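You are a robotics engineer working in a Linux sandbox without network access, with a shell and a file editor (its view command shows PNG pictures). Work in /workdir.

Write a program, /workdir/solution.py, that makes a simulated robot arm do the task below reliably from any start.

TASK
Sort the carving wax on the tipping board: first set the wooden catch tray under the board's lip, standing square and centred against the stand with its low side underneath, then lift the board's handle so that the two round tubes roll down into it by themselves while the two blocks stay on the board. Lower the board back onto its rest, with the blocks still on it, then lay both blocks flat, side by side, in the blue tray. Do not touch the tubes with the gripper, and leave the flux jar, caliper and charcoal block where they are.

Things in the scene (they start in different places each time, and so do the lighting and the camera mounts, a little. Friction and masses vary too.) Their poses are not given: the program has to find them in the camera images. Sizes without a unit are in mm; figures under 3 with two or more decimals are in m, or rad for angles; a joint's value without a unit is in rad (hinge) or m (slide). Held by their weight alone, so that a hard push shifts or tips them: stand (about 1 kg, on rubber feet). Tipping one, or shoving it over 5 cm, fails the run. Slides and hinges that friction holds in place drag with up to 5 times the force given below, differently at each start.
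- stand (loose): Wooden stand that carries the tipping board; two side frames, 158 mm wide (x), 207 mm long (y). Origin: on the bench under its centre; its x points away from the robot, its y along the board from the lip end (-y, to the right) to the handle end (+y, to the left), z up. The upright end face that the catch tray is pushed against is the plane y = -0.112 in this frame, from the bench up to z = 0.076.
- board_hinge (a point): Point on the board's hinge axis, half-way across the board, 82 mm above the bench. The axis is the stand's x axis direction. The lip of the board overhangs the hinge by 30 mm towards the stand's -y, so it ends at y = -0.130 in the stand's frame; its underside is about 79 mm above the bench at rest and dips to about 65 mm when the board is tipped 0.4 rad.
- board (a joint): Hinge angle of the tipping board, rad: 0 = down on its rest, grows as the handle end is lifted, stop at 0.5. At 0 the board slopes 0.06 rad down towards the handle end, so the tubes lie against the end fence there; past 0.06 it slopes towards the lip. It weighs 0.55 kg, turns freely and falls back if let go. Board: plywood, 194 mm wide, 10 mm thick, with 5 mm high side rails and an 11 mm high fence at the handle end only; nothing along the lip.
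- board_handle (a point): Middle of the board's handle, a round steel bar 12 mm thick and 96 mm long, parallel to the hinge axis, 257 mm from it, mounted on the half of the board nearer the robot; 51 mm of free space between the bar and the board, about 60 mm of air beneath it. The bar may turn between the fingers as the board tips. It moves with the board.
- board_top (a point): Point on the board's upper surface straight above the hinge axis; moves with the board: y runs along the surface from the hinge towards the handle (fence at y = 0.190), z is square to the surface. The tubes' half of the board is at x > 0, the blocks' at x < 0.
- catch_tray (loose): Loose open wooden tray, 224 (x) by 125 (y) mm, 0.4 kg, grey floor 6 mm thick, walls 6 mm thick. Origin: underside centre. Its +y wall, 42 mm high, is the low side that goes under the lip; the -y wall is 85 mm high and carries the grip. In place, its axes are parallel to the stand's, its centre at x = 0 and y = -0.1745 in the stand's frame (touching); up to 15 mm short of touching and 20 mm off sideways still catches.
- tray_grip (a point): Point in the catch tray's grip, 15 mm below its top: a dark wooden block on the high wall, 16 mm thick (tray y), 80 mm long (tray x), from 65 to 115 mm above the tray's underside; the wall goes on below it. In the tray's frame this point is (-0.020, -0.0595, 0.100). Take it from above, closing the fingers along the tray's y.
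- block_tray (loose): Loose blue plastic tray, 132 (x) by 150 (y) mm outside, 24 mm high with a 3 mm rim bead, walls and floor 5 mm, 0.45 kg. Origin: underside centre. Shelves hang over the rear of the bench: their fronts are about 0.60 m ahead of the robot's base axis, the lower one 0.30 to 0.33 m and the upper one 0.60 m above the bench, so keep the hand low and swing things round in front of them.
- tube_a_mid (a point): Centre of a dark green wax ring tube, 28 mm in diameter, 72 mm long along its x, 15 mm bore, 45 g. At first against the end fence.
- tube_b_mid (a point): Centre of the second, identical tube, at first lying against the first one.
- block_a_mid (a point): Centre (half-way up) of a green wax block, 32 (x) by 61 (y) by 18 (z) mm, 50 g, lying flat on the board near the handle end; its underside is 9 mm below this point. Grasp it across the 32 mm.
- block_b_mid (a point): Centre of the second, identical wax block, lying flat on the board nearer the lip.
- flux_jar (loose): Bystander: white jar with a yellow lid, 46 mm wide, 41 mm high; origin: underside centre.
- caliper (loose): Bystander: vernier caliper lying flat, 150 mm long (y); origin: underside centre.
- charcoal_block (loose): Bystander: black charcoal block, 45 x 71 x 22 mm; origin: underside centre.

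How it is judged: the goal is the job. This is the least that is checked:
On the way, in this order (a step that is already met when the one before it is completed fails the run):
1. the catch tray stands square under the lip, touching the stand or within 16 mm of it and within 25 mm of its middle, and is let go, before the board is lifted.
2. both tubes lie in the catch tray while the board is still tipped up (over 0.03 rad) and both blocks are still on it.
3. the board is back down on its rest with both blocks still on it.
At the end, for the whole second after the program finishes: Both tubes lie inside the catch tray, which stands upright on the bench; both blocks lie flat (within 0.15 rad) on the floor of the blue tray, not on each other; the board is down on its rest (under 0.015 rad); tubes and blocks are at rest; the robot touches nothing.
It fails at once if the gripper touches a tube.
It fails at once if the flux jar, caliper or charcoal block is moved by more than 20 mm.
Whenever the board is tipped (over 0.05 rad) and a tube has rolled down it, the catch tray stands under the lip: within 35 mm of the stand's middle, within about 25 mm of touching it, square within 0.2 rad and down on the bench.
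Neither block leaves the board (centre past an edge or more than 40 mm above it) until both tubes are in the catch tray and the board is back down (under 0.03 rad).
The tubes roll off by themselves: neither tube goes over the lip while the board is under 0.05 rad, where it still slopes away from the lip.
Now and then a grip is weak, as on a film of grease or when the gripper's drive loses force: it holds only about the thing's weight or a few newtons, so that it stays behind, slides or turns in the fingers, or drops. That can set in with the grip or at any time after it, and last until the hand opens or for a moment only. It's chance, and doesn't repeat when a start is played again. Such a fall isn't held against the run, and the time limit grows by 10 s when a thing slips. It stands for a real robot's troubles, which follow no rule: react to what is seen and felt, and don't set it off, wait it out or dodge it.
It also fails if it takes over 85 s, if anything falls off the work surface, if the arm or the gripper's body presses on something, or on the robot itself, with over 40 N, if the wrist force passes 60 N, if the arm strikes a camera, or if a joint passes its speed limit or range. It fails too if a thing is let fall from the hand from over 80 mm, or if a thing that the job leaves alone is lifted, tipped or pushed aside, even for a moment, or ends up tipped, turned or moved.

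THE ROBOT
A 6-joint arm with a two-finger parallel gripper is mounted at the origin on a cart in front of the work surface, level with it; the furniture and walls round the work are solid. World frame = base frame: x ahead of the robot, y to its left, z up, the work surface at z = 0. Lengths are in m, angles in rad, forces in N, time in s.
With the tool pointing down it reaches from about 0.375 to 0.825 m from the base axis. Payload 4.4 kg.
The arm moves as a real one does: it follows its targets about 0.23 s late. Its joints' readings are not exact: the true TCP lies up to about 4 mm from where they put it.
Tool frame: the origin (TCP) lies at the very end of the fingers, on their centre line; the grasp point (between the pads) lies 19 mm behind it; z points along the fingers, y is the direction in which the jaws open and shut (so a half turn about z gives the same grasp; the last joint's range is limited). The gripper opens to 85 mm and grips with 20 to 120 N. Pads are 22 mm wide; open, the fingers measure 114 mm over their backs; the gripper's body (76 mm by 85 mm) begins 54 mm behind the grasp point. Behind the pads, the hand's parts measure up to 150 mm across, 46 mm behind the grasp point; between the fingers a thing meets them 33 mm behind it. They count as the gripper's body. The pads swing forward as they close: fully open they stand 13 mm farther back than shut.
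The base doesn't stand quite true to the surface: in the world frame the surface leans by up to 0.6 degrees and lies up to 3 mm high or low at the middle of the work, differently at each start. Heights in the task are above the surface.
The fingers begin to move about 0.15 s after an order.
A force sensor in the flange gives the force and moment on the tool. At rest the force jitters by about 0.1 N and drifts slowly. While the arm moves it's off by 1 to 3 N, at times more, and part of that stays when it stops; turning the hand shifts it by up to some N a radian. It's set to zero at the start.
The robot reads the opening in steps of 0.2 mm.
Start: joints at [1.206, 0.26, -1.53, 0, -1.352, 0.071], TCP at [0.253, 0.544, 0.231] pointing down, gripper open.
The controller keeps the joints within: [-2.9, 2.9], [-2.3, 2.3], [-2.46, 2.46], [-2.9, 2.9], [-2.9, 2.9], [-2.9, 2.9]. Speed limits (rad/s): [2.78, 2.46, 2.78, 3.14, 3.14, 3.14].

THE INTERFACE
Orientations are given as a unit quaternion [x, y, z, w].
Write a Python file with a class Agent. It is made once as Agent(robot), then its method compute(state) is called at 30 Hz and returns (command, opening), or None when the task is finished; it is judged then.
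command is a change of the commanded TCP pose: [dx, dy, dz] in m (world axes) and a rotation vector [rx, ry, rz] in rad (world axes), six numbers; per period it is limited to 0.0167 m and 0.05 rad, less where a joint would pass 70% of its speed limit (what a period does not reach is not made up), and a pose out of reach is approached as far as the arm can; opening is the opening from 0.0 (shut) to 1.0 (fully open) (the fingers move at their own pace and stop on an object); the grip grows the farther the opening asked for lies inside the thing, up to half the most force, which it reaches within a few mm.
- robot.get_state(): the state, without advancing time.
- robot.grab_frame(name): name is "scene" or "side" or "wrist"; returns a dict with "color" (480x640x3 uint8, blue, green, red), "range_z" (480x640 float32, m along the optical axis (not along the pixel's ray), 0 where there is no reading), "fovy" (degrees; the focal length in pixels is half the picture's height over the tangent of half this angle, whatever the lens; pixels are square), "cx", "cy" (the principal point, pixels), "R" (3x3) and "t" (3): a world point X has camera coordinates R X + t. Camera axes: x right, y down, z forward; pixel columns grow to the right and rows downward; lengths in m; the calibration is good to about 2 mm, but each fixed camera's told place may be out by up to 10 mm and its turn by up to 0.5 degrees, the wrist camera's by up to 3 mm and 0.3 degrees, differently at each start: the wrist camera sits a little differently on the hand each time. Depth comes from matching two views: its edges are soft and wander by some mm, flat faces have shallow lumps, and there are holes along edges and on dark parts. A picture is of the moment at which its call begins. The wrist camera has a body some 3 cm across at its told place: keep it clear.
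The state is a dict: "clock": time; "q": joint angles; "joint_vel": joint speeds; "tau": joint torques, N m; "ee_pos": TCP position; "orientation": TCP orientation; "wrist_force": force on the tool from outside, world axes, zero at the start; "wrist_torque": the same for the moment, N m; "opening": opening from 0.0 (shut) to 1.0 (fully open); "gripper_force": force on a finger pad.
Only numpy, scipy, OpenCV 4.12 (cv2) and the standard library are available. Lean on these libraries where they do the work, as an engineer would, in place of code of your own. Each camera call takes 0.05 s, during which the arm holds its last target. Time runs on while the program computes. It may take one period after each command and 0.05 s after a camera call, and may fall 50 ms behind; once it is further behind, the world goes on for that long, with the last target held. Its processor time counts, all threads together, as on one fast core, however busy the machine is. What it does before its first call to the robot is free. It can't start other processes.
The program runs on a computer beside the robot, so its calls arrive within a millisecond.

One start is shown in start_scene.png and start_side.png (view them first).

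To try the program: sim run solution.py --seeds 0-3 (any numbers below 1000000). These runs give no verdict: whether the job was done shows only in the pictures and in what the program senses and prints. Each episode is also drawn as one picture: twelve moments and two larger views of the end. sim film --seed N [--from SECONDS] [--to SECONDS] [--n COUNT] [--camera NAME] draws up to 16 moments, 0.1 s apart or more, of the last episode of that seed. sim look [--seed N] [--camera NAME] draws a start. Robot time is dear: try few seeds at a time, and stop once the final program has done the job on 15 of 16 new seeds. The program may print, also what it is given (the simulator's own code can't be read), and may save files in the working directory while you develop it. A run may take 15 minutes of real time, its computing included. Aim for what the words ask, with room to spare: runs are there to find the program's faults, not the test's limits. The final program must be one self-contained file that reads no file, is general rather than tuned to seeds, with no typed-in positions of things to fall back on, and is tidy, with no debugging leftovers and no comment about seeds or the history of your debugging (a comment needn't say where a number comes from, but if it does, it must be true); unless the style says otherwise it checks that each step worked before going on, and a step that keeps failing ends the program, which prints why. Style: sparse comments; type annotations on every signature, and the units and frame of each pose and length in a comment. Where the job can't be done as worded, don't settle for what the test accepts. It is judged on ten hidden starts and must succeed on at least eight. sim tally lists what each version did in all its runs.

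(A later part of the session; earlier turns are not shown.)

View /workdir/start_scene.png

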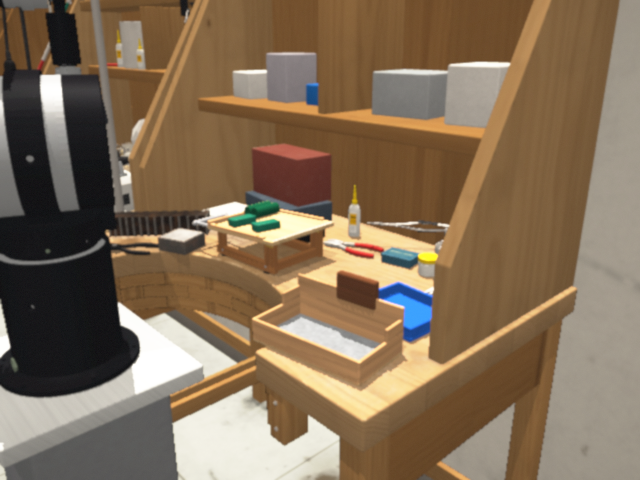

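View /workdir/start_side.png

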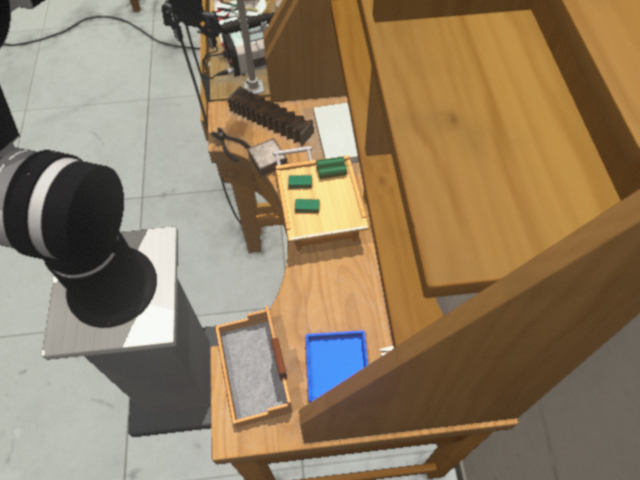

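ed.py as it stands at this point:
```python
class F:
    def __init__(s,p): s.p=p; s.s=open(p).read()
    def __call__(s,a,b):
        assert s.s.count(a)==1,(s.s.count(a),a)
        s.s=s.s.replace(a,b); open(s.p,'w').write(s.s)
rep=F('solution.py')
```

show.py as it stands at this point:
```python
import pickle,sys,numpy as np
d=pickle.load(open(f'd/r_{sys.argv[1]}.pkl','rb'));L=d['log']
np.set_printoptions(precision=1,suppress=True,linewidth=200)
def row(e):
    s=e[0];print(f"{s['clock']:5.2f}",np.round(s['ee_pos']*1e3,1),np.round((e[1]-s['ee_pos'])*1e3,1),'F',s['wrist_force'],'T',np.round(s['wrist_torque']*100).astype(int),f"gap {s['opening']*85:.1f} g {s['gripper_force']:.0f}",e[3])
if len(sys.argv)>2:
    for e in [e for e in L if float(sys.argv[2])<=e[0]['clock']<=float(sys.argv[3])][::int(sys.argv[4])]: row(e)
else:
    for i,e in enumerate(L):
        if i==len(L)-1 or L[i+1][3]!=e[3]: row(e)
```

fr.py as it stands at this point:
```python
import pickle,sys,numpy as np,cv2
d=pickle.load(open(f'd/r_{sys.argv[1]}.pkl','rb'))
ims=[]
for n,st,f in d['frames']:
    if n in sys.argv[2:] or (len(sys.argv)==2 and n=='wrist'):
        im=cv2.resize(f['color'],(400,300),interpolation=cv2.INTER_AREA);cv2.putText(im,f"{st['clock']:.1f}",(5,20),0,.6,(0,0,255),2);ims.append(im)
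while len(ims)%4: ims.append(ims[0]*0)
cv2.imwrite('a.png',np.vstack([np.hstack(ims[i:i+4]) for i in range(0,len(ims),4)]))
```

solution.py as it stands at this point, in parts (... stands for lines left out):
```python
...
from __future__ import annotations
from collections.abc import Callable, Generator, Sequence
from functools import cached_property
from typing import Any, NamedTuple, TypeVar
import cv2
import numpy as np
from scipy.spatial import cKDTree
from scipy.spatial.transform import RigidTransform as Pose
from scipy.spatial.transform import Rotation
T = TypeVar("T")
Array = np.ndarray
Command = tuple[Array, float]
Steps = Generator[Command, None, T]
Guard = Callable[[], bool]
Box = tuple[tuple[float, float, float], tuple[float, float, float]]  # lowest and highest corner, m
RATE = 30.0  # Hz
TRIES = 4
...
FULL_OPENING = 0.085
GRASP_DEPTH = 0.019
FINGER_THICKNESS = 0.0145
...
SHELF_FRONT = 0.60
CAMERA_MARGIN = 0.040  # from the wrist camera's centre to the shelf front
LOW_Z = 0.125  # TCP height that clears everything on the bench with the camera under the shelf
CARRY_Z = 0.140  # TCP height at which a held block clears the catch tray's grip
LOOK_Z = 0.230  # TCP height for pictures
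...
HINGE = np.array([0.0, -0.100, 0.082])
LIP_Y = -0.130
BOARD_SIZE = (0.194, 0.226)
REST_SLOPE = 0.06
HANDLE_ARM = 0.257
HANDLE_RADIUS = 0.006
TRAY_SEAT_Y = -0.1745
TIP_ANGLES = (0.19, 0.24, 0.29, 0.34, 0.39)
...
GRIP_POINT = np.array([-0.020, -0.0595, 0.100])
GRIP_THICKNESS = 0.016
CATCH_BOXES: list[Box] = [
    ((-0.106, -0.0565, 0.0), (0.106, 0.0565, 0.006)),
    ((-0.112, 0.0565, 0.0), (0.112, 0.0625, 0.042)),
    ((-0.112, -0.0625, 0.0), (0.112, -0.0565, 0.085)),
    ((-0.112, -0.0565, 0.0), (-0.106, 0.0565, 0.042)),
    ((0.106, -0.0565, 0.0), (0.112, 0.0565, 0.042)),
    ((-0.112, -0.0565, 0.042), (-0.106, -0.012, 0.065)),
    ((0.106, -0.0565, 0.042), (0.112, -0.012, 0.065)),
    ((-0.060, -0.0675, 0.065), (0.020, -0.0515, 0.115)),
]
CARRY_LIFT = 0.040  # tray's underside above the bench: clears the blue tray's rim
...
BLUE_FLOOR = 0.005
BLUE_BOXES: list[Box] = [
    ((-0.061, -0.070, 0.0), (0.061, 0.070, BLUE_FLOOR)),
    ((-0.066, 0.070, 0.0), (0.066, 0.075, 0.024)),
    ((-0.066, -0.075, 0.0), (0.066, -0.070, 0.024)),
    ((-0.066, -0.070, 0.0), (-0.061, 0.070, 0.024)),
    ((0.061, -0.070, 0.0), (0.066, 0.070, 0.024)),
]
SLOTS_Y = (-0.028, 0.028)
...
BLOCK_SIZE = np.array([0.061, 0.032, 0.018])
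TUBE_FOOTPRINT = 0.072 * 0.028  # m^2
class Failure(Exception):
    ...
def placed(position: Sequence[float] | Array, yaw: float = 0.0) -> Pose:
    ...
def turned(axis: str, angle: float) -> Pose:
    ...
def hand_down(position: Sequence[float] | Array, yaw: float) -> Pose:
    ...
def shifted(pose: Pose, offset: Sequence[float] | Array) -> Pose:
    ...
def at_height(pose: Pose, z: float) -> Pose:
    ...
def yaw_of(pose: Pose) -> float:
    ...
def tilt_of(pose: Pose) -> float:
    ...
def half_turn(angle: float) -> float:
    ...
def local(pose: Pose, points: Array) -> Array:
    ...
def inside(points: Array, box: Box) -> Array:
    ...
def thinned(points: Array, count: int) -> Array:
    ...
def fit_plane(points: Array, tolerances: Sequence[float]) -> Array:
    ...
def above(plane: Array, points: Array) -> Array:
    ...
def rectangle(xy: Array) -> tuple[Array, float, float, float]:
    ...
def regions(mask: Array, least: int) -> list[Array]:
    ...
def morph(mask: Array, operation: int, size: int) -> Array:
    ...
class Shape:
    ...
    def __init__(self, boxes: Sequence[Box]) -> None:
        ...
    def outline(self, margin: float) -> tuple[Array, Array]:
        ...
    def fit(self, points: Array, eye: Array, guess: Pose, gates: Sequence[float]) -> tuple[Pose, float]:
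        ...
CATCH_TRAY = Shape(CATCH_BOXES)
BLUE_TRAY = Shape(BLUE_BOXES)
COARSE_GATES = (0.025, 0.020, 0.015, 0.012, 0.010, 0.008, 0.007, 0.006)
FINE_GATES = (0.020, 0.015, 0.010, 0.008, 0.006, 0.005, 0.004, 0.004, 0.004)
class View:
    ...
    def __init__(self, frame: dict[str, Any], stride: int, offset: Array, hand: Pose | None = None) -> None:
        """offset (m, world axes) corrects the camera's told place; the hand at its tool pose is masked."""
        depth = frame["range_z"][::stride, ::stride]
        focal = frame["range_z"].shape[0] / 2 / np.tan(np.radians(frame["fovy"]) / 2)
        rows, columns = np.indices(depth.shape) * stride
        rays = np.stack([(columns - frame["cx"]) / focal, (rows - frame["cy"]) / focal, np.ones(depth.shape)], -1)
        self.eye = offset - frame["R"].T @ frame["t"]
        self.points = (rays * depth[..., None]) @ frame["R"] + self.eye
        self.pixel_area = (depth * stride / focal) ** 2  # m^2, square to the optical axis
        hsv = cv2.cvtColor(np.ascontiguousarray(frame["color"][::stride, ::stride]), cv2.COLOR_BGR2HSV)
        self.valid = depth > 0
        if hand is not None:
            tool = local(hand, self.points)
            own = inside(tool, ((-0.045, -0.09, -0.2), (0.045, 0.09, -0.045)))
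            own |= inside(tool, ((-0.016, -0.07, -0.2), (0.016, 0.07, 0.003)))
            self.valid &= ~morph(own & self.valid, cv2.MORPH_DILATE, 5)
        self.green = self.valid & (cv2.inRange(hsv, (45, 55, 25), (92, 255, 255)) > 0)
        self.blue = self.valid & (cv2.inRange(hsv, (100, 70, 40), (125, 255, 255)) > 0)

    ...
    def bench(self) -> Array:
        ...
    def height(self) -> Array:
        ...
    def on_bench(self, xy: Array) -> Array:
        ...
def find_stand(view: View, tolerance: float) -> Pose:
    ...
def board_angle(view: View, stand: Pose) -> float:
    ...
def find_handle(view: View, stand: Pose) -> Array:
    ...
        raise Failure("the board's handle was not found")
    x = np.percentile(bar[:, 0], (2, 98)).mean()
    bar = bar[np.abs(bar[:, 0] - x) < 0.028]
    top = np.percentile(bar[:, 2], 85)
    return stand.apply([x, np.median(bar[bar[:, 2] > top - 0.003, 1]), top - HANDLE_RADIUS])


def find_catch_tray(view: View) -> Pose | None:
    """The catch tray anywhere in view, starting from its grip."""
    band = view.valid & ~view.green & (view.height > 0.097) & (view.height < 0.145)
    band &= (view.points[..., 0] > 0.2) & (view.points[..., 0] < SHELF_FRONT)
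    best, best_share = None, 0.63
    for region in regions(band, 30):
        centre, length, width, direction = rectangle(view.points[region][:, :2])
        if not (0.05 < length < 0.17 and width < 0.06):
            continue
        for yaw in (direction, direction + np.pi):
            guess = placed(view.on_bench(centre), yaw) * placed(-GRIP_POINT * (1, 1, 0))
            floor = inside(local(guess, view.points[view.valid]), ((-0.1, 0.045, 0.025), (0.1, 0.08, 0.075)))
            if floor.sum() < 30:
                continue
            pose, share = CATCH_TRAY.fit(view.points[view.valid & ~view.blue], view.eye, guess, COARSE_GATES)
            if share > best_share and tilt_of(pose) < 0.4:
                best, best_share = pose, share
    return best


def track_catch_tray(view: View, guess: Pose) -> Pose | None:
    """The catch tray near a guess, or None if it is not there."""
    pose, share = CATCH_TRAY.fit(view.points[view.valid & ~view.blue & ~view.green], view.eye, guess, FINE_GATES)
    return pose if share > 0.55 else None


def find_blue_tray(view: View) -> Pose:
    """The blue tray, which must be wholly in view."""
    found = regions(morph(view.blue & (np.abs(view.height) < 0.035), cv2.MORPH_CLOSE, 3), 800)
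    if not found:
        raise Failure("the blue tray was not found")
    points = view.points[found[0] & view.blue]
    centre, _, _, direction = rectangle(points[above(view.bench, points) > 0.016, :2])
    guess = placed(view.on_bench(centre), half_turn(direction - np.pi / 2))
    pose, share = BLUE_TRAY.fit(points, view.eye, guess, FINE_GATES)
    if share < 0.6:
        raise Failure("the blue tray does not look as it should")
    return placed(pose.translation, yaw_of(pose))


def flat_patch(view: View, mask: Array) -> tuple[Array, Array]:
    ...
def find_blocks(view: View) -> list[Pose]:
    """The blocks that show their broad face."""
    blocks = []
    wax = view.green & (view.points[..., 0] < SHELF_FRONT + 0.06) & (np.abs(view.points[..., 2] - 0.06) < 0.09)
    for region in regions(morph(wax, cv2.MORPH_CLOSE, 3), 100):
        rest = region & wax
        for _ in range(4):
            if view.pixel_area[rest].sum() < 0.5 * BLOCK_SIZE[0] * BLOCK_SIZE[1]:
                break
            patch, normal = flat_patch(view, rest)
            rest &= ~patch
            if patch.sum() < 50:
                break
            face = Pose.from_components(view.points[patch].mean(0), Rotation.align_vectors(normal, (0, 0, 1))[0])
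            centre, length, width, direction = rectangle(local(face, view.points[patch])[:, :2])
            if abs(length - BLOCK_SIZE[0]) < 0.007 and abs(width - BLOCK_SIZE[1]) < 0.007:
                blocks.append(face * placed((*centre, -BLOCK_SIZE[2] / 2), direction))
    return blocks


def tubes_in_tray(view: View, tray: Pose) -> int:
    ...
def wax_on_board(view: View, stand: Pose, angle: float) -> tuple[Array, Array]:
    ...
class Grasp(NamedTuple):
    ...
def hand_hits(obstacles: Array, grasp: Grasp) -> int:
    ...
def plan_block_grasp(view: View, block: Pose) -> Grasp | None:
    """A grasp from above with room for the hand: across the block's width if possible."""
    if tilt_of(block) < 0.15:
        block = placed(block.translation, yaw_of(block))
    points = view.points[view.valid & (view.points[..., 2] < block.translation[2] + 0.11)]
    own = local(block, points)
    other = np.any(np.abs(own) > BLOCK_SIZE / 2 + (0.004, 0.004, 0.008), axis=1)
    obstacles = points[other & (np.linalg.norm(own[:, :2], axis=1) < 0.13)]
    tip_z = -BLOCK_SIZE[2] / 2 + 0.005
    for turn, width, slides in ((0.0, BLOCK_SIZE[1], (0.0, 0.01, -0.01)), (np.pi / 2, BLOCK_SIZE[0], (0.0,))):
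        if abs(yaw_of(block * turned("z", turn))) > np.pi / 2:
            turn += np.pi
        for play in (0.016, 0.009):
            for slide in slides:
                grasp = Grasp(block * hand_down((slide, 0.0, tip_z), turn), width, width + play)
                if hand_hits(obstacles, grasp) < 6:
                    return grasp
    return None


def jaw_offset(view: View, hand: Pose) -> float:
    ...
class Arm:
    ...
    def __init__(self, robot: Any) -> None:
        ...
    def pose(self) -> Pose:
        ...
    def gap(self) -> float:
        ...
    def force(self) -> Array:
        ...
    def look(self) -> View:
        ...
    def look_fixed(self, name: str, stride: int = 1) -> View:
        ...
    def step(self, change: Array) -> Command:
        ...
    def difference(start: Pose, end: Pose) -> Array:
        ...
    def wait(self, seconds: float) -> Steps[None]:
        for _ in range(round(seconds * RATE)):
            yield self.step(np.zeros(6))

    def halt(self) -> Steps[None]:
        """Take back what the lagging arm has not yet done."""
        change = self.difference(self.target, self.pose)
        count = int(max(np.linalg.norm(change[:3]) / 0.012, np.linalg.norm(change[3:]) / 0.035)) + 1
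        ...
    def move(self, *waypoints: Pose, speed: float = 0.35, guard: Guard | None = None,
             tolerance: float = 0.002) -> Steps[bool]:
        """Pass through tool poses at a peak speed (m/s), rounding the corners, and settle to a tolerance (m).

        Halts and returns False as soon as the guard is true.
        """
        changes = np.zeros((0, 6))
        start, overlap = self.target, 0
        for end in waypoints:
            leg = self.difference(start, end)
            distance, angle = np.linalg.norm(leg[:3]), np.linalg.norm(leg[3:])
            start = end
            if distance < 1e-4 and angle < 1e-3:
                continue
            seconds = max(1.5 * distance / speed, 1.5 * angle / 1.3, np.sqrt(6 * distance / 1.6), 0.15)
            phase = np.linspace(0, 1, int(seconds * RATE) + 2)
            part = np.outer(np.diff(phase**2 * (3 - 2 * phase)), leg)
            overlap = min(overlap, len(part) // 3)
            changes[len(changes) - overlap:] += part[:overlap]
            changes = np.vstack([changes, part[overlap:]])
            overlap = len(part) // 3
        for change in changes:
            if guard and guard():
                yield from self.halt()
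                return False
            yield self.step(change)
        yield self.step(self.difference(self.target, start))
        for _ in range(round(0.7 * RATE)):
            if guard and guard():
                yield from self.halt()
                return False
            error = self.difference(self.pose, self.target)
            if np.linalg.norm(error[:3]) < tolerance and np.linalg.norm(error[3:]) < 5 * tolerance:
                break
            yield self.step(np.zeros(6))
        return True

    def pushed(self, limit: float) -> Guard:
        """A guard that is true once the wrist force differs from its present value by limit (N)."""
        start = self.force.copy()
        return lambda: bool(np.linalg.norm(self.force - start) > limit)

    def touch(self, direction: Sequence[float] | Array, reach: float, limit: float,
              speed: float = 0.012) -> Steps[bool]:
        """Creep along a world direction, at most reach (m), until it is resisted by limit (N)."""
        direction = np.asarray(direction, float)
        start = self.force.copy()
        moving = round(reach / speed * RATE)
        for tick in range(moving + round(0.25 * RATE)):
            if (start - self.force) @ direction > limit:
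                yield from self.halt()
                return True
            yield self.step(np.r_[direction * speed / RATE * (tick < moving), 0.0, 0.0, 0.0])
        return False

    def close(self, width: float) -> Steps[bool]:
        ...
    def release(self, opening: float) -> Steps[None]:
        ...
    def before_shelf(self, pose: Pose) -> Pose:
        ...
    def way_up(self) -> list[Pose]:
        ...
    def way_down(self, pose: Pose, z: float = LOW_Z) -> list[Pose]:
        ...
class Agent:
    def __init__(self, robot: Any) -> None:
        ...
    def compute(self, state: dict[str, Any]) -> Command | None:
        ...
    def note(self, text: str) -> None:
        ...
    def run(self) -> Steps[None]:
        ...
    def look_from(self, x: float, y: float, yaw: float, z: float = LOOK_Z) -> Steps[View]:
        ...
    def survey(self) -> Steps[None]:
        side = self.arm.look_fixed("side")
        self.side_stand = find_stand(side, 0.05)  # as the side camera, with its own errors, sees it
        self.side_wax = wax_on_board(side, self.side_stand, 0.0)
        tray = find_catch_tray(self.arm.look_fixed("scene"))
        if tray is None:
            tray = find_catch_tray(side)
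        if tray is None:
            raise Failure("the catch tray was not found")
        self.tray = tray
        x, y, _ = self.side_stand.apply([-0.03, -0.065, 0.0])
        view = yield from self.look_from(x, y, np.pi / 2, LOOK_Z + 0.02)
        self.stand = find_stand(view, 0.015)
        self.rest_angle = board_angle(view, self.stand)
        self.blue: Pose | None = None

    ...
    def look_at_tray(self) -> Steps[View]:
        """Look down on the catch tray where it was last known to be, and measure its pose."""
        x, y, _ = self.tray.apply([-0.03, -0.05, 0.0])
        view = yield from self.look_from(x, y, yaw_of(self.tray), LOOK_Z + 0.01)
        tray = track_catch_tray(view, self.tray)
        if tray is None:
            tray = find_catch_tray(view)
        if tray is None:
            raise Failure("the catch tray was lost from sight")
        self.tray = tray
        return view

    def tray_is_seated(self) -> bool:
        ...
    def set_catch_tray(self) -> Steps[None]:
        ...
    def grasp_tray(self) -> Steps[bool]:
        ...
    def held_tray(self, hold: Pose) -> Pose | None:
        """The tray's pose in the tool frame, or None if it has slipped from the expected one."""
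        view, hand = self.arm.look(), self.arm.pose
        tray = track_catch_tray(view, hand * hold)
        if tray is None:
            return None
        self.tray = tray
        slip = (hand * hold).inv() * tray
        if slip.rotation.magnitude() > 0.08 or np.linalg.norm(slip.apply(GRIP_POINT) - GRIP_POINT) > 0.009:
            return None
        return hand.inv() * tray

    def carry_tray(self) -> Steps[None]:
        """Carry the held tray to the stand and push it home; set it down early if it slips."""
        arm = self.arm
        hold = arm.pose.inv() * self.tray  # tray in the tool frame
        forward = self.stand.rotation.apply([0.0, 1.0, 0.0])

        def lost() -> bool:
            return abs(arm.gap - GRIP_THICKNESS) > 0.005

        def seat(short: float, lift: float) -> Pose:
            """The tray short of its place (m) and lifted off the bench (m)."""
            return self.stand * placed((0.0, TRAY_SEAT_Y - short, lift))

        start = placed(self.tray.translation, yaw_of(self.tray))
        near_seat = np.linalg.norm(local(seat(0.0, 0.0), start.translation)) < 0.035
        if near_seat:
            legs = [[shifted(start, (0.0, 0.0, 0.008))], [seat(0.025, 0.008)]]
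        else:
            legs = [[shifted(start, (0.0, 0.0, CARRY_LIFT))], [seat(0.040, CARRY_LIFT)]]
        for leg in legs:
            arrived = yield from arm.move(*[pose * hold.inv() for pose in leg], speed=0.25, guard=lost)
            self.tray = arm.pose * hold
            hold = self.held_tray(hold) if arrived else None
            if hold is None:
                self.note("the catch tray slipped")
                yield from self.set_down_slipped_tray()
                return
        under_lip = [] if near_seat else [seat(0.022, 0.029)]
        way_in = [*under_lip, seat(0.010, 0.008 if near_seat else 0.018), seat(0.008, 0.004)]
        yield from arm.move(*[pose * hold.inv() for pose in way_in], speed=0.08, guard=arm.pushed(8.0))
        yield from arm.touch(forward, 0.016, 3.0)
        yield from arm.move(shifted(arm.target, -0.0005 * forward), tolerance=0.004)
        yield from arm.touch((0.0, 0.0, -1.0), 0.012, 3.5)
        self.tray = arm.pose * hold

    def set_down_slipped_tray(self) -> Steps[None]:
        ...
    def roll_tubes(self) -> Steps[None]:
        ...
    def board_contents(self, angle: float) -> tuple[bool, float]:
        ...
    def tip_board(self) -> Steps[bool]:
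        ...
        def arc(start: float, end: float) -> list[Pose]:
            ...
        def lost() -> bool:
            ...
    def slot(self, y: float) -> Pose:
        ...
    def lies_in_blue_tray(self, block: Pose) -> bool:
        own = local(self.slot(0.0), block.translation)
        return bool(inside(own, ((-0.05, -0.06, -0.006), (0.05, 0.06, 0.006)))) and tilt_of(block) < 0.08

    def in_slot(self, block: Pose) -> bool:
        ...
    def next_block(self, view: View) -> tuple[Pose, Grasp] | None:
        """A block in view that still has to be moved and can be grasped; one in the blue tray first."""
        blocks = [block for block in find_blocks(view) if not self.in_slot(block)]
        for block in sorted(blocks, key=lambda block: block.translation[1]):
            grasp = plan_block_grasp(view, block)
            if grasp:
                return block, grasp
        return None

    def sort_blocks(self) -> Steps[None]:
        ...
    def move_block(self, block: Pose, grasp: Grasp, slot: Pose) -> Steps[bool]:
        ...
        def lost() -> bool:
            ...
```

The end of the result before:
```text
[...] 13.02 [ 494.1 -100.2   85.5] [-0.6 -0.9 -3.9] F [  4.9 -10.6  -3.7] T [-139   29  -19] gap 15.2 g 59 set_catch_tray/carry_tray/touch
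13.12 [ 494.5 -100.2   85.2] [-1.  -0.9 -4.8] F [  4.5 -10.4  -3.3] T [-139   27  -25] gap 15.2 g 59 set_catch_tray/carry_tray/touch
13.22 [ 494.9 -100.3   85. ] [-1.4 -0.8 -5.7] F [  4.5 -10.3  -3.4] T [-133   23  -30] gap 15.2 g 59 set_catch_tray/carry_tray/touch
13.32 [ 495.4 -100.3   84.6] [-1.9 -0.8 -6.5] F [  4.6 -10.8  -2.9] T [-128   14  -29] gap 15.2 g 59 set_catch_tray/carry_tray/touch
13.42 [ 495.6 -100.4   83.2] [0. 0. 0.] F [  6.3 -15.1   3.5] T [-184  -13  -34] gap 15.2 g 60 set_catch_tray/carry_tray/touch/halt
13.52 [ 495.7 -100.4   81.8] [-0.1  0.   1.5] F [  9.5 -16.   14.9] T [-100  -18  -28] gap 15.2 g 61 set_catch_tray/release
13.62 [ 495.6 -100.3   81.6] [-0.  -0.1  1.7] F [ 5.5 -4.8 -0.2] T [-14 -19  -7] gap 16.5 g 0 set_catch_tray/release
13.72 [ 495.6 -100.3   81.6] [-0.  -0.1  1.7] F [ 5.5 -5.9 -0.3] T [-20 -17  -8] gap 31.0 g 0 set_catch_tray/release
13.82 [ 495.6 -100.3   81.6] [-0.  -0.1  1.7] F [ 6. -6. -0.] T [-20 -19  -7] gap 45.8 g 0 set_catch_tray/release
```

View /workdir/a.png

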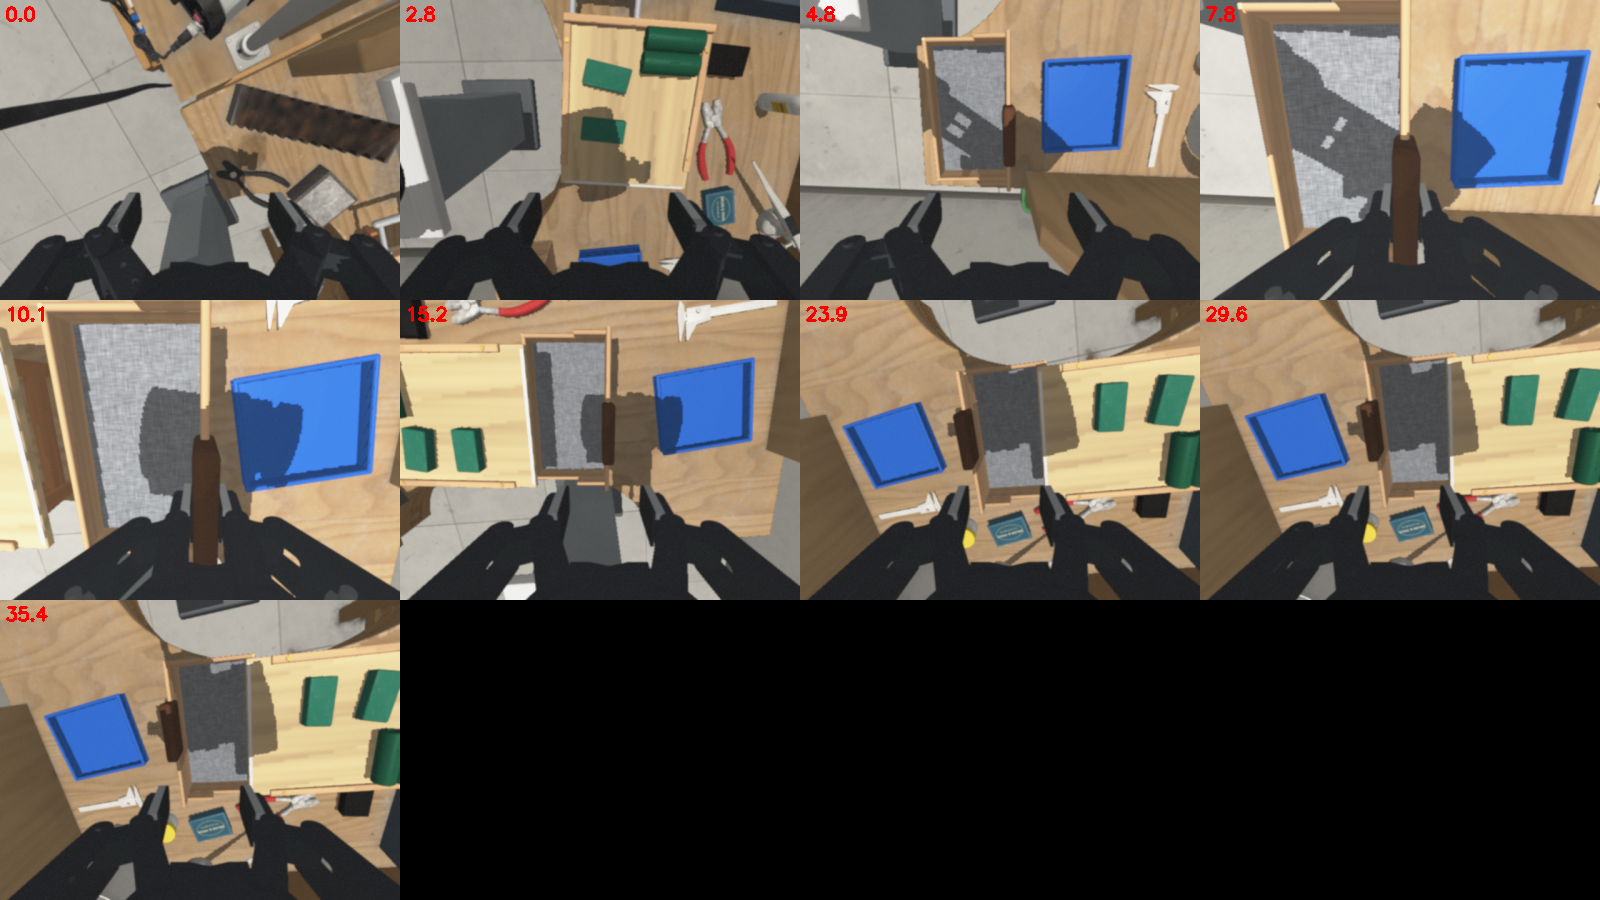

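```bash
cd /workdir; python3 - <<'E'
from ed import *
rep("""        self.blue = self.valid &""","""        self.saturation = hsv[..., 1]
        self.blue = self.valid &""")
a=rep.s.index("def find_catch_tray"); b=rep.s.index("def find_blue_tray")
rep(rep.s[a:b],'''def fit_catch_tray(view: View, guess: Pose, stand: Pose, gates: Sequence[float]) -> Pose | None:
    """The catch tray near a guess, or None if it is not there."""
    points = view.points[view.valid & ~view.blue & ~view.green]
    points = points[inside(local(guess, points), CATCH_TRAY.bounds)]
    board = inside(local(stand, points), ((-0.105, LIP_Y - 0.008, 0.046), (0.105, 0.11, 0.11)))
    pose, share = CATCH_TRAY.fit(points[~board], view.eye, guess, gates)
    floor = view.valid & inside(local(pose, view.points), ((-0.095, -0.045, -0.004), (0.095, 0.045, 0.014)))
    grey_floor = floor.sum() > 100 and np.median(view.saturation[floor]) < 55
    return pose if share > 0.55 and grey_floor and tilt_of(pose) < 0.5 else None


def find_catch_tray(view: View, stand: Pose) -> Pose | None:
    """The catch tray anywhere in view, starting from its grip."""
    band = view.valid & ~view.green & (view.height > 0.097) & (view.height < 0.145)
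    band &= (view.points[..., 0] > 0.2) & (view.points[..., 0] < SHELF_FRONT)
    for region in regions(band, 30):
        centre, length, width, direction = rectangle(view.points[region][:, :2])
        if not (0.05 < length < 0.17 and width < 0.06):
            continue
        for yaw in (direction, direction + np.pi):
            guess = placed(view.on_bench(centre), yaw) * placed(-GRIP_POINT * (1, 1, 0))
            pose = fit_catch_tray(view, guess, stand, COARSE_GATES)
            if pose is not None:
                return pose
    return None


''')
rep('find_catch_tray(self.arm.look_fixed("scene"))','find_catch_tray(self.arm.look_fixed("scene"), self.side_stand)')
rep('find_catch_tray(side)','find_catch_tray(side, self.side_stand)')
rep("track_catch_tray(view, self.tray)","fit_catch_tray(view, self.tray, self.stand, FINE_GATES)")
rep("tray = find_catch_tray(view)","tray = find_catch_tray(view, self.stand)")
rep("track_catch_tray(view, hand * hold)","fit_catch_tray(view, hand * hold, self.stand, FINE_GATES)")
rep("""        start = self.force.copy()
        moving = round(reach / speed * RATE)
        for tick in range(moving + round(0.25 * RATE)):
            if (start - self.force) @ direction > limit:
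                yield from self.halt()
                return True
            yield self.step(np.r_[direction * speed / RATE * (tick < moving), 0.0, 0.0, 0.0])
        return False
""","""        origin, force = self.pose.translation, self.force
        touched = False
        for _ in range(round((reach + 0.01) / speed * RATE)):
            touched = (force - self.force) @ direction > limit
            if touched or (self.pose.translation - origin) @ direction > reach:
                break
            yield self.step(np.r_[direction * speed / RATE, 0.0, 0.0, 0.0])
        yield from self.halt()
        return touched
""")
rep("""                break
            yield self.step(np.zeros(6))
        return True
""","""                break
            yield self.step(np.zeros(6))
        if np.linalg.norm(self.pose.translation - self.target.translation) > 0.015:
            raise Failure("the arm did not reach its target")
        return True
""")
rep("-0.0005 * forward","-0.001 * forward")
rep("tilt_of(block) < 0.08","tilt_of(block) < 0.12")
rep("""        blocks = [block for block in find_blocks(view) if not self.in_slot(block)]""","""        blocks = [block for block in find_blocks(view) if not self.in_slot(block)]""")
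rep("""    if tilt_of(block) < 0.15:
        block = placed(block.translation, yaw_of(block))
    points""","""    points""")
rep("""                blocks.append(face * placed((*centre, -BLOCK_SIZE[2] / 2), direction))""","""                block = face * placed((*centre, -BLOCK_SIZE[2] / 2), direction)
                blocks.append(block if tilt_of(block) > 0.12 else placed(block.translation, yaw_of(block)))""")
rep('''"""The blocks that show their broad face."""''','''"""The blocks that show their broad face; nearly level ones are taken as level."""''')
E
cat > t3.py <<'E'
import pickle,glob,time,numpy as np
import solution as S
from solution import *
Z=np.zeros(3)
def s(p): return None if p is None else (np.round(p.translation*1e3).tolist(),round(yaw_of(p),3),round(tilt_of(p),2))
of=S.CATCH_TRAY.fit
def fit(*a):
    r=of(*a);pose=r[0]
    fl = v.valid & inside(local(pose, v.points), ((-0.095, -0.045, -0.004), (0.095, 0.045, 0.014)))
    print('  ',round(r[1],2),np.median(v.saturation[fl]) if fl.any() else None,end='');return r
S.CATCH_TRAY.fit=fit
for f in sorted(glob.glob('d/p0*')):
  d=pickle.load(open(f,'rb'));st=find_stand(View(d['side'],1,Z),.05)
  for k in ('side','scene'):
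    print(k,end='');v=View(d[k],1,Z);r=find_catch_tray(v,st);print(' ->',s(r))
d=pickle.load(open('d/r_8130.pkl','rb'));st=Pose.from_matrix(d['stand'])
for n,e,f in d['frames']:
  if n=='wrist' and e['clock']>4:
    v=View(f,2,Z,Pose.from_components(e['ee_pos'],Rotation.from_quat(e['orientation'])));r=find_catch_tray(v,st);print(' ->',s(r),r is not None and s(st.inv()*r))
for f in sorted(glob.glob('d/p1*')):
  d=pickle.load(open(f,'rb'));v=View(d['w'][3],2,Z,hand_down((.40,-.24,.24),np.pi/2));print(s(find_catch_tray(v,st)),s(find_blue_tray(v)))
E
python3 t3.py
```

```text
side   0.24 69.0   0.31 100.0   0.79 7.0 -> ([341.0, -245.0, 4.0], 1.433, 0.03)
scene   0.92 6.0 -> ([339.0, -240.0, 7.0], 1.421, 0.03)
side   0.72 90.0   0.75 None   0.8 5.0 -> ([361.0, -280.0, 9.0], 1.558, 0.07)
scene   0.93 3.0 -> ([346.0, -280.0, -7.0], 1.572, 0.01)
side   0.79 15.0 -> ([338.0, -273.0, 1.0], 1.387, 0.02)
scene   0.93 6.0 -> ([344.0, -273.0, -5.0], 1.402, 0.02)
side   0.62 108.0   0.8 18.0 -> ([327.0, -232.0, 9.0], 1.763, 0.05)
scene   0.89 109.0   0.93 14.0 -> ([333.0, -243.0, 12.0], 1.753, 0.02)
side   0.73 None   0.44 106.0   0.72 121.0   0.81 2.0 -> ([328.0, -241.0, -5.0], 1.495, 0.03)
scene   0.92 4.0 -> ([324.0, -236.0, -7.0], 1.498, 0.02)
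side   0.71 None   0.47 99.0   0.76 115.5   0.74 None   0.46 209.0   0.78 24.0 -> ([350.0, -274.0, 6.0], 1.569, 0.02)
scene   0.61 97.5   0.94 9.0 -> ([345.0, -278.0, 12.0], 1.57, 0.0)
side   0.81 14.0 -> ([330.0, -277.0, 2.0], 1.382, 0.05)
scene   0.94 2.0 -> ([328.0, -280.0, -2.0], 1.385, 0.02)
side   0.82 153.0   0.75 None   0.54 118.0   0.81 11.0 -> ([341.0, -256.0, 2.0], 1.678, 0.07)
scene   0.76 99.5   0.93 6.0 -> ([329.0, -257.0, -1.0], 1.679, 0.04)
side   0.16 106.0   0.12 135.0   0.36 102.0   0.53 135.0   0.42 224.0   0.64 14.0 -> ([345.0, -280.0, -1.0], 1.763, 0.03)
scene   0.84 105.0   0.94 16.0 -> ([351.0, -275.0, 3.0], 1.76, 0.02)
side   0.62 112.0   0.8 4.0 -> ([324.0, -241.0, -4.0], 1.759, 0.0)
scene   0.89 94.0   0.93 2.0 -> ([328.0, -247.0, 9.0], 1.761, 0.01)
side   0.27 83.0   0.43 121.0   0.27 None   0.14 82.0   0.53 120.0   0.78 8.0 -> ([317.0, -277.0, 2.0], 1.63, 0.02)
scene   0.94 4.0 -> ([324.0, -288.0, 9.0], 1.625, 0.01)
side   0.78 15.0 -> ([349.0, -295.0, 6.0], 1.475, 0.03)
scene   0.93 11.0 -> ([357.0, -286.0, 5.0], 1.484, 0.01)
   0.66 97.0   0.84 None   0.27 82.0   0.26 89.0   0.41 86.0   0.94 8.0 -> ([322.0, -286.0, -1.0], 1.632, 0.01) ([-178.0, -427.0, -1.0], 1.704, 0.01)
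   0.08 84.0   0.17 90.0 -> None False
   0.18 86.0   0.69 86.0 -> None False
   0.94 7.0 -> ([520.0, -42.0, 0.0], -0.074, 0.02) ([1.0, -170.0, 0.0], -0.002, 0.02)
   0.95 9.0 -> ([525.0, -45.0, 0.0], -0.073, 0.0) ([7.0, -172.0, 0.0], -0.0, 0.0)
   0.95 9.0 -> ([525.0, -45.0, 0.0], -0.071, 0.0) ([7.0, -172.0, 0.0], 0.002, 0.0)
   0.94 9.0 -> ([525.0, -45.0, 0.0], -0.071, 0.0) ([7.0, -172.0, 0.0], 0.002, 0.0)
   0.59 103.0   0.97 88.0   0.38 100.0   0.93 5.0([333.0, -268.0, -6.0], 1.686, 0.01) ([505.0, -256.0, -5.0], 0.037, 0.0)
   0.57 106.0   0.98 114.0   0.43 101.0   0.93 18.0([342.0, -278.0, 1.0], 1.767, 0.02) ([513.0, -258.0, -0.0], -0.04, 0.0)
   0.57 93.0   0.96 None   0.27 85.0   0.94 8.0([322.0, -288.0, -0.0], 1.633, 0.01) ([509.0, -266.0, -1.0], 0.097, 0.0)
```

```bash
cd /workdir; sed -i 's/\[floor\]) < 55/[floor]) < 50/' solution.py; cat solution.py tail.py > dev.py; sim run dev.py --seeds 0; python3 show.py 8130 | tail -n +9; python3 fr.py 8130
```

View /workdir/a.png

```text
seed 0: stopped at 13.44 s: the force at the wrist passed 60 N (13.44 s)
  peaks (forces smoothed over 0.04 s; joint_speed as a share of its limit): {'wrist_N': 60.23, 'joint_speed': 0.49}
  printed:
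    id 8130
seed 0 drawn, picture: /workdir/pics/film_25_0.png
1 run
12.52 [ 493.5 -100.6   85.2] [0. 0. 0.] F [  5.7 -12.4  -2.1] T [-169   -2  -15] gap 15.2 g 59 set_catch_tray/carry_tray/touch/halt
12.72 [ 493.6 -100.2   85.3] [-0.1 -1.  -0. ] F [  5.5 -11.5  -3.7] T [-164   -2  -19] gap 15.2 g 59 set_catch_tray/carry_tray/move
13.38 [ 495.5 -100.4   83.8] [-2.  -0.8 -6.5] F [  5.2 -10.9  -2.4] T [-136   -3  -31] gap 15.2 g 59 set_catch_tray/carry_tray/touch
13.42 [ 495.6 -100.4   83.2] [0. 0. 0.] F [  6.3 -15.1   3.5] T [-184  -13  -34] gap 15.2 g 60 set_catch_tray/carry_tray/touch/halt
13.82 [ 495.6 -100.3   81.6] [-0.  -0.1  1.7] F [ 6. -6. -0.] T [-20 -19  -7] gap 45.8 g 0 set_catch_tray/release
15.22 [484.6 -92.1 236.8] [-0.4  2.3  3.2] F [ 6.  -6.   0.1] T [-21 -19  -8] gap 50.0 g 0 set_catch_tray/look_at_tray/look_from/move
21.03 [500.  -33.5  83.3] [ -4.9 -66.2  -3. ] F [-9.1 -7.5 -0.1] T [-25  32  -6] gap 50.0 g 0 set_catch_tray/grasp_tray/move
21.30 [498.9 -33.6  82.5] [ -3.8 -66.1  -2.3] F [-9.2 -7.1 -0.1] T [-22  33  -6] gap 39.2 g 0 set_catch_tray/grasp_tray/close/wait
21.60 [498.9 -33.6  82.5] [ -3.8 -66.1  -2.3] F [-9.  -7.5  0.3] T [-22  32  -7] gap 0.0 g 0 set_catch_tray/grasp_tray/close
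21.70 [498.9 -33.6  82.5] [ -3.8 -66.1  -2.3] F [-9.3 -7.4  0. ] T [-23  33  -5] gap 0.0 g 0 set_catch_tray/grasp_tray/close/wait
22.20 [498.9 -33.6  82.5] [ -3.8 -66.1  -2.3] F [-9.1 -7.3  0.3] T [-23  32  -6] gap 45.4 g 0 set_catch_tray/release
23.90 [509.1 -37.  243.7] [ -4.6 -66.   -3.7] F [-8.9 -7.7 -0.6] T [-18  30  -8] gap 50.0 g 0 set_catch_tray/look_at_tray/look_from/move
26.75 [506.2 -37.9  83.8] [ -4.9 -66.1  -3. ] F [-9.4 -8.3 -0.6] T [-18  35  -8] gap 50.0 g 0 set_catch_tray/grasp_tray/move
27.02 [505.2 -38.   83. ] [ -3.8 -66.   -2.2] F [-9.  -8.1 -0.4] T [-18  34 -10] gap 39.2 g 0 set_catch_tray/grasp_tray/close/wait
27.32 [505.2 -38.   83. ] [ -3.8 -66.   -2.2] F [-9.2 -7.8 -0.6] T [-17  35  -9] gap 0.0 g 0 set_catch_tray/grasp_tray/close
27.42 [505.2 -38.   83. ] [ -3.8 -66.   -2.2] F [-9.1 -7.9 -0.4] T [-17  33  -9] gap 0.0 g 0 set_catch_tray/grasp_tray/close/wait
27.92 [505.2 -38.   83. ] [ -3.8 -66.   -2.2] F [-9.1 -7.9 -0.3] T [-17  33  -9] gap 45.4 g 0 set_catch_tray/release
29.62 [518.6 -47.8 243.9] [ -4.6 -66.1  -3.9] F [-9.3 -7.7 -0.9] T [-17  31  -9] gap 50.0 g 0 set_catch_tray/look_at_tray/look_from/move
32.47 [506.1 -38.   83.8] [ -4.9 -66.3  -3. ] F [-9.3 -7.9 -0.2] T [-19  33  -9] gap 50.0 g 0 set_catch_tray/grasp_tray/move
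32.73 [505.  -38.1  83. ] [ -3.8 -66.1  -2.2] F [-9.2 -8.1 -0.1] T [-21  34  -9] gap 39.2 g 0 set_catch_tray/grasp_tray/close/wait
33.03 [505.1 -38.1  83. ] [ -3.8 -66.1  -2.2] F [-9.2 -8.1  0.2] T [-21  35  -9] gap 0.0 g 0 set_catch_tray/grasp_tray/close
33.13 [505.  -38.1  83. ] [ -3.8 -66.1  -2.2] F [-9.  -7.9  0.1] T [-21  33  -9] gap 0.0 g 0 set_catch_tray/grasp_tray/close/wait
33.63 [505.1 -38.1  83. ] [ -3.8 -66.1  -2.2] F [-9.2 -7.9  0.2] T [-20  35  -9] gap 45.4 g 0 set_catch_tray/release
35.33 [517.9 -46.6 244. ] [ -4.7 -66.3  -4. ] F [-9.3 -8.  -0.2] T [-19  31  -9] gap 50.0 g 0 set_catch_tray/look_at_tray/look_from/move
```

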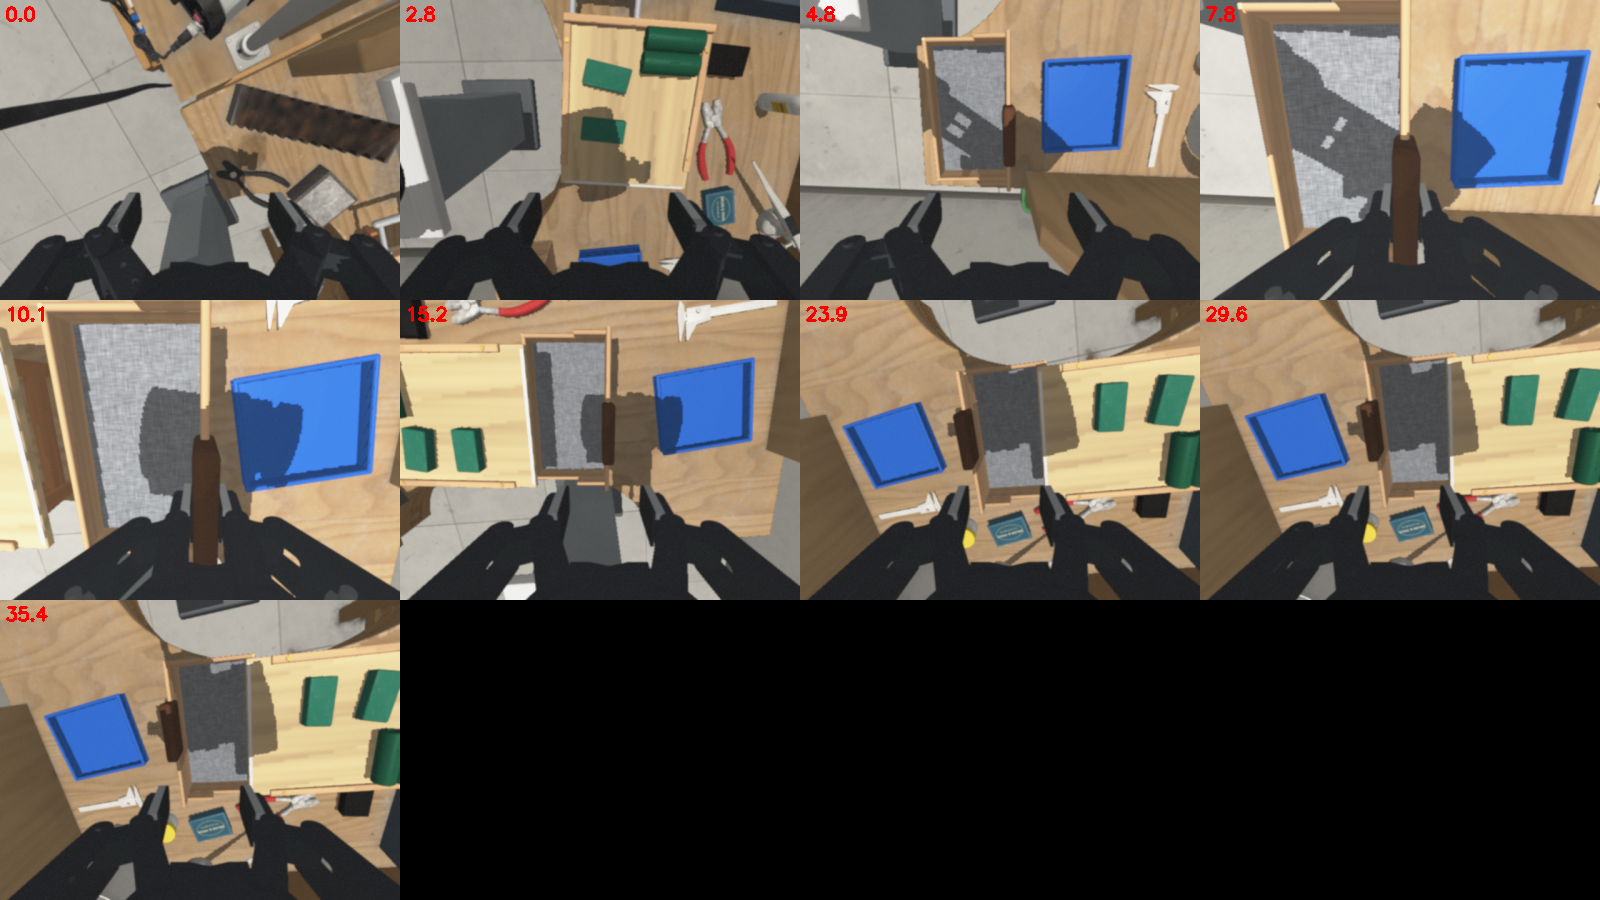

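```bash
cd /workdir; python3 - <<'E'
from ed import F
r=F('tail.py')
r("            out=s.tamper(st,out)\n","""            if s.rob.id is not None:
                if not hasattr(s,'fh'): s.fh=open(f'd/l_{s.rob.id}.pkl','wb')
                _pk.dump(s.log[-1],s.fh); s.fh.flush()
            out=s.tamper(st,out)
""")
r=F('show.py')
r("d=pickle.load(open(f'd/r_{sys.argv[1]}.pkl','rb'));L=d['log']","""fh=open(f'd/l_{sys.argv[1]}.pkl','rb');L=[]
try:
    while True: L.append(pickle.load(fh))
except Exception: pass""")
r(""",e[3])
if""",""",*([s['tau'][:3],s['joint_vel'][:3]*1e3] if len(sys.argv)>5 else []),e[3].split('/',1)[-1])
if""")
E
cat solution.py tail.py > dev.py; sim run dev.py --seeds 0; python3 show.py 8130 12.3 13.6 1 v
```

```text
seed 0: stopped at 13.44 s: the force at the wrist passed 60 N (13.44 s)
  peaks (forces smoothed over 0.04 s; joint_speed as a share of its limit): {'wrist_N': 60.23, 'joint_speed': 0.49}
  printed:
    id 8130
seed 0 drawn, picture: /workdir/pics/film_26_0.png
1 run
12.32 [ 495.7 -101.9   85.2] [-0.   2.7 -0.7] F [ 5.7 -5.6 -4.1] T [-33  -9  -7] gap 15.2 g 59 [ 20.8 -80.    6.8] [23.7 -0.8 -4.3] carry_tray/touch
12.35 [ 495.7 -101.5   85.1] [ 0.   2.7 -0.7] F [ 5.1 -7.3 -3.5] T [-73   1 -18] gap 15.2 g 59 [ 21.  -81.1   6.8] [22.7 -0.3 -4.9] carry_tray/touch
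12.38 [ 495.7 -101.2   85. ] [0. 0. 0.] F [ 4.1 -9.4 -3. ] T [-119   15  -34] gap 15.2 g 59 [ 22.2 -81.9   7. ] [21.  -0.7 -5. ] carry_tray/touch/halt
12.42 [ 495.6 -101.1   85. ] [ 0.  -0.2  0. ] F [  4.  -10.5  -2.9] T [-132    8  -41] gap 15.2 g 59 [ 23.3 -82.6   7. ] [20.1 -1.4 -4.5] carry_tray/move
12.45 [ 495.6 -100.9   85. ] [ 0.  -0.6  0. ] F [  3.7 -12.   -2.5] T [-163   18  -49] gap 15.2 g 59 [ 20.8 -83.5   7.2] [17.2 -1.5 -4.4] carry_tray/move
12.48 [ 495.6 -100.7   85. ] [ 0.  -1.1  0. ] F [  5.2 -11.1  -2.7] T [-153   -3  -54] gap 15.2 g 59 [ 18.2 -84.1   7.4] [ 9.5 -2.4 -3.5] carry_tray/move
12.52 [ 495.6 -100.6   85. ] [-0.  -1.5  0. ] F [  5.9 -11.9  -3.2] T [-170   -9  -52] gap 15.2 g 59 [ 18.7 -83.4   7.3] [ 0.3 -4.9 -1. ] carry_tray/move
12.55 [ 495.6 -100.6   85.1] [-0.1 -1.6 -0.1] F [  5.8 -10.8  -3.7] T [-154   -7  -52] gap 15.2 g 59 [ 15.7 -82.4   7.2] [-0.  -5.7  0.3] carry_tray/move
12.58 [ 495.7 -100.6   85.2] [-0.1 -1.6 -0.2] F [  6.  -10.4  -4.3] T [-150   -2  -52] gap 15.2 g 59 [ 12.5 -81.4   7.4] [ 0.5 -4.8  0.7] carry_tray/move
12.62 [ 495.7 -100.7   85.3] [-0.1 -1.6 -0.6] F [  6.1 -10.2  -4.6] T [-150   -1  -50] gap 15.2 g 59 [  9.1 -80.8   7.7] [-0.6 -5.   0.6] carry_tray/touch
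12.65 [ 495.8 -100.7   85.3] [-0.2 -1.6 -1.1] F [  6.  -10.1  -5. ] T [-149    4  -48] gap 15.2 g 59 [  6.  -80.5   8.1] [-0.4 -3.6 -0.6] carry_tray/touch
12.68 [ 495.8 -100.7   85.4] [-0.2 -1.6 -1.6] F [  5.7 -10.3  -5.3] T [-153    9  -47] gap 15.2 g 58 [  3.1 -79.9   8.3] [-0.1 -2.9  0.4] carry_tray/touch
12.72 [ 495.8 -100.7   85.4] [-0.2 -1.5 -2. ] F [  5.6 -10.2  -5.4] T [-156   11  -47] gap 15.2 g 58 [  0.4 -78.8   8.2] [ 0.1 -1.4  0.1] carry_tray/touch
12.75 [ 495.8 -100.7   85.4] [-0.2 -1.6 -2.4] F [  5.5 -10.3  -5.1] T [-155   12  -47] gap 15.2 g 58 [ -2.2 -76.9   8. ] [-0.4  0.1  0.2] carry_tray/touch
12.78 [ 495.8 -100.7   85.4] [-0.2 -1.5 -2.8] F [  5.6 -10.2  -5.1] T [-156   13  -47] gap 15.2 g 58 [ -4.7 -73.7   7.5] [-0.2  0.4  0.8] carry_tray/touch
12.82 [ 495.8 -100.7   85.4] [-0.2 -1.5 -3.2] F [  4.8 -10.6  -5.1] T [-163   20  -50] gap 15.2 g 59 [ -7.3 -69.7   6.9] [-0.4 -0.2 -1.1] carry_tray/touch
12.85 [ 496.2 -100.7   85.4] [-0.6 -1.5 -3.6] F [  5.  -10.   -4.8] T [-144   19  -39] gap 15.2 g 59 [ -9.8 -65.1   6.1] [-0.2 -0.5  0.6] carry_tray/touch
12.88 [ 496.5 -100.7   85.4] [-0.9 -1.5 -4. ] F [ 4.6 -9.9 -4.5] T [-137   27  -33] gap 15.2 g 59 [-12.4 -59.9   5.2] [-0.2  0.1  0.9] carry_tray/touch
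12.92 [ 496.7 -100.8   85.4] [-1.1 -1.4 -4.4] F [  4.2 -10.4  -4.4] T [-137   30  -31] gap 15.2 g 59 [-15.  -54.    4.1] [-0.1  0.2 -0.4] carry_tray/touch
12.95 [ 496.9 -100.8   85.4] [-1.3 -1.4 -4.8] F [  4.1 -10.5  -4.1] T [-137   31  -31] gap 15.2 g 59 [-17.6 -47.6   2.8] [-0.7 -0.9  0.4] carry_tray/touch
12.98 [ 497.2 -100.8   85.4] [-1.6 -1.4 -5.2] F [  4.3 -10.4  -3.9] T [-137   30  -31] gap 15.2 g 59 [-20.2 -40.5   1.4] [-0.5 -0.1 -0.1] carry_tray/touch
13.02 [ 497.4 -100.8   85.4] [-1.8 -1.4 -5.5] F [  4.8 -10.6  -3.7] T [-137   27  -32] gap 15.2 g 59 [-22.8 -32.8   2.9] [-0.1 -0.1 -9.3] carry_tray/touch
13.05 [ 497.4 -100.9   85.2] [-1.8 -1.3 -5.8] F [  4.7 -10.1  -3.2] T [-128   18  -33] gap 15.2 g 59 [-22.9 -24.4   4.8] [ -5.3   0.3 -14.2] carry_tray/touch
13.08 [ 497.4 -101.    85. ] [-1.8 -1.2 -5.9] F [ 5.7 -8.4 -2.8] T [-91  -2 -29] gap 15.2 g 59 [-21.5 -15.4   6.4] [ -9.4  -0.3 -14.9] carry_tray/touch
13.12 [ 497.4 -101.1   84.8] [-1.8 -1.1 -6.1] F [ 6.  -6.7 -3.4] T [-55 -17 -19] gap 15.2 g 59 [-20.9  -5.8   7.4] [-10.9   0.4 -14.3] carry_tray/touch
13.15 [ 497.4 -101.3   84.5] [-1.8 -0.9 -6.3] F [ 6.3 -6.1 -3.6] T [-35 -11  -9] gap 15.2 g 59 [-20.7   1.    7.8] [-11.    4.7 -12.3] carry_tray/touch
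13.18 [ 497.3 -101.5   84.2] [-1.7 -0.7 -6.4] F [ 5.7 -5.7 -3.4] T [-34  -9  -9] gap 15.2 g 59 [-20.7   4.4   8. ] [-10.5  12.9 -10. ] carry_tray/touch
13.22 [ 497.2 -101.7   83.8] [-1.6 -0.6 -6.4] F [ 5.8 -6.1 -3.5] T [-37  -8  -7] gap 15.2 g 59 [-20.6   5.1   7.7] [-9.6 21.4 -6.4] carry_tray/touch
13.25 [ 497.1 -101.8   83.3] [-1.5 -0.4 -6.3] F [ 5.6 -6.  -3.7] T [-35  -9  -8] gap 15.2 g 59 [-20.5   3.7   7.4] [-8.5 30.8 -4.3] carry_tray/touch
13.28 [ 497.  -101.9   82.7] [0. 0. 0.] F [ 6.4 -7.4 -0.3] T [-17  -8 -11] gap 15.2 g 59 [-20.3   1.    6.5] [-7.8 35.9 -1.5] carry_tray/touch/halt
13.32 [ 497.  -102.1   82.1] [0.  0.1 0.6] F [ 7.1 -9.   5.2] T [-3  4 -9] gap 15.2 g 60 [-19.8  -2.    4.9] [-8.1 39.1  2.5] release
13.35 [ 497.  -102.2   81.5] [-0.   0.3  1.3] F [10.  -9.   8.3] T [  0 -33 -21] gap 15.2 g 60 [-18.  -16.    4.3] [-5.6 38.3 -2.4] release
13.38 [ 497.  -102.2   81. ] [0.1 0.3 1.7] F [ 1.3 -2.1 42.7] T [139 125 -25] gap 15.2 g 65 [-17.4 -32.5   4.1] [ 2.7 12.7  2.4] release
13.42 [ 497.  -102.2   81. ] [0.1 0.3 1.7] F [-3.   0.2 71.6] T [188 186 -24] gap 15.2 g 70 [-16.4 -31.    4. ] [ 0.2 -0.9 -1.3] release
```

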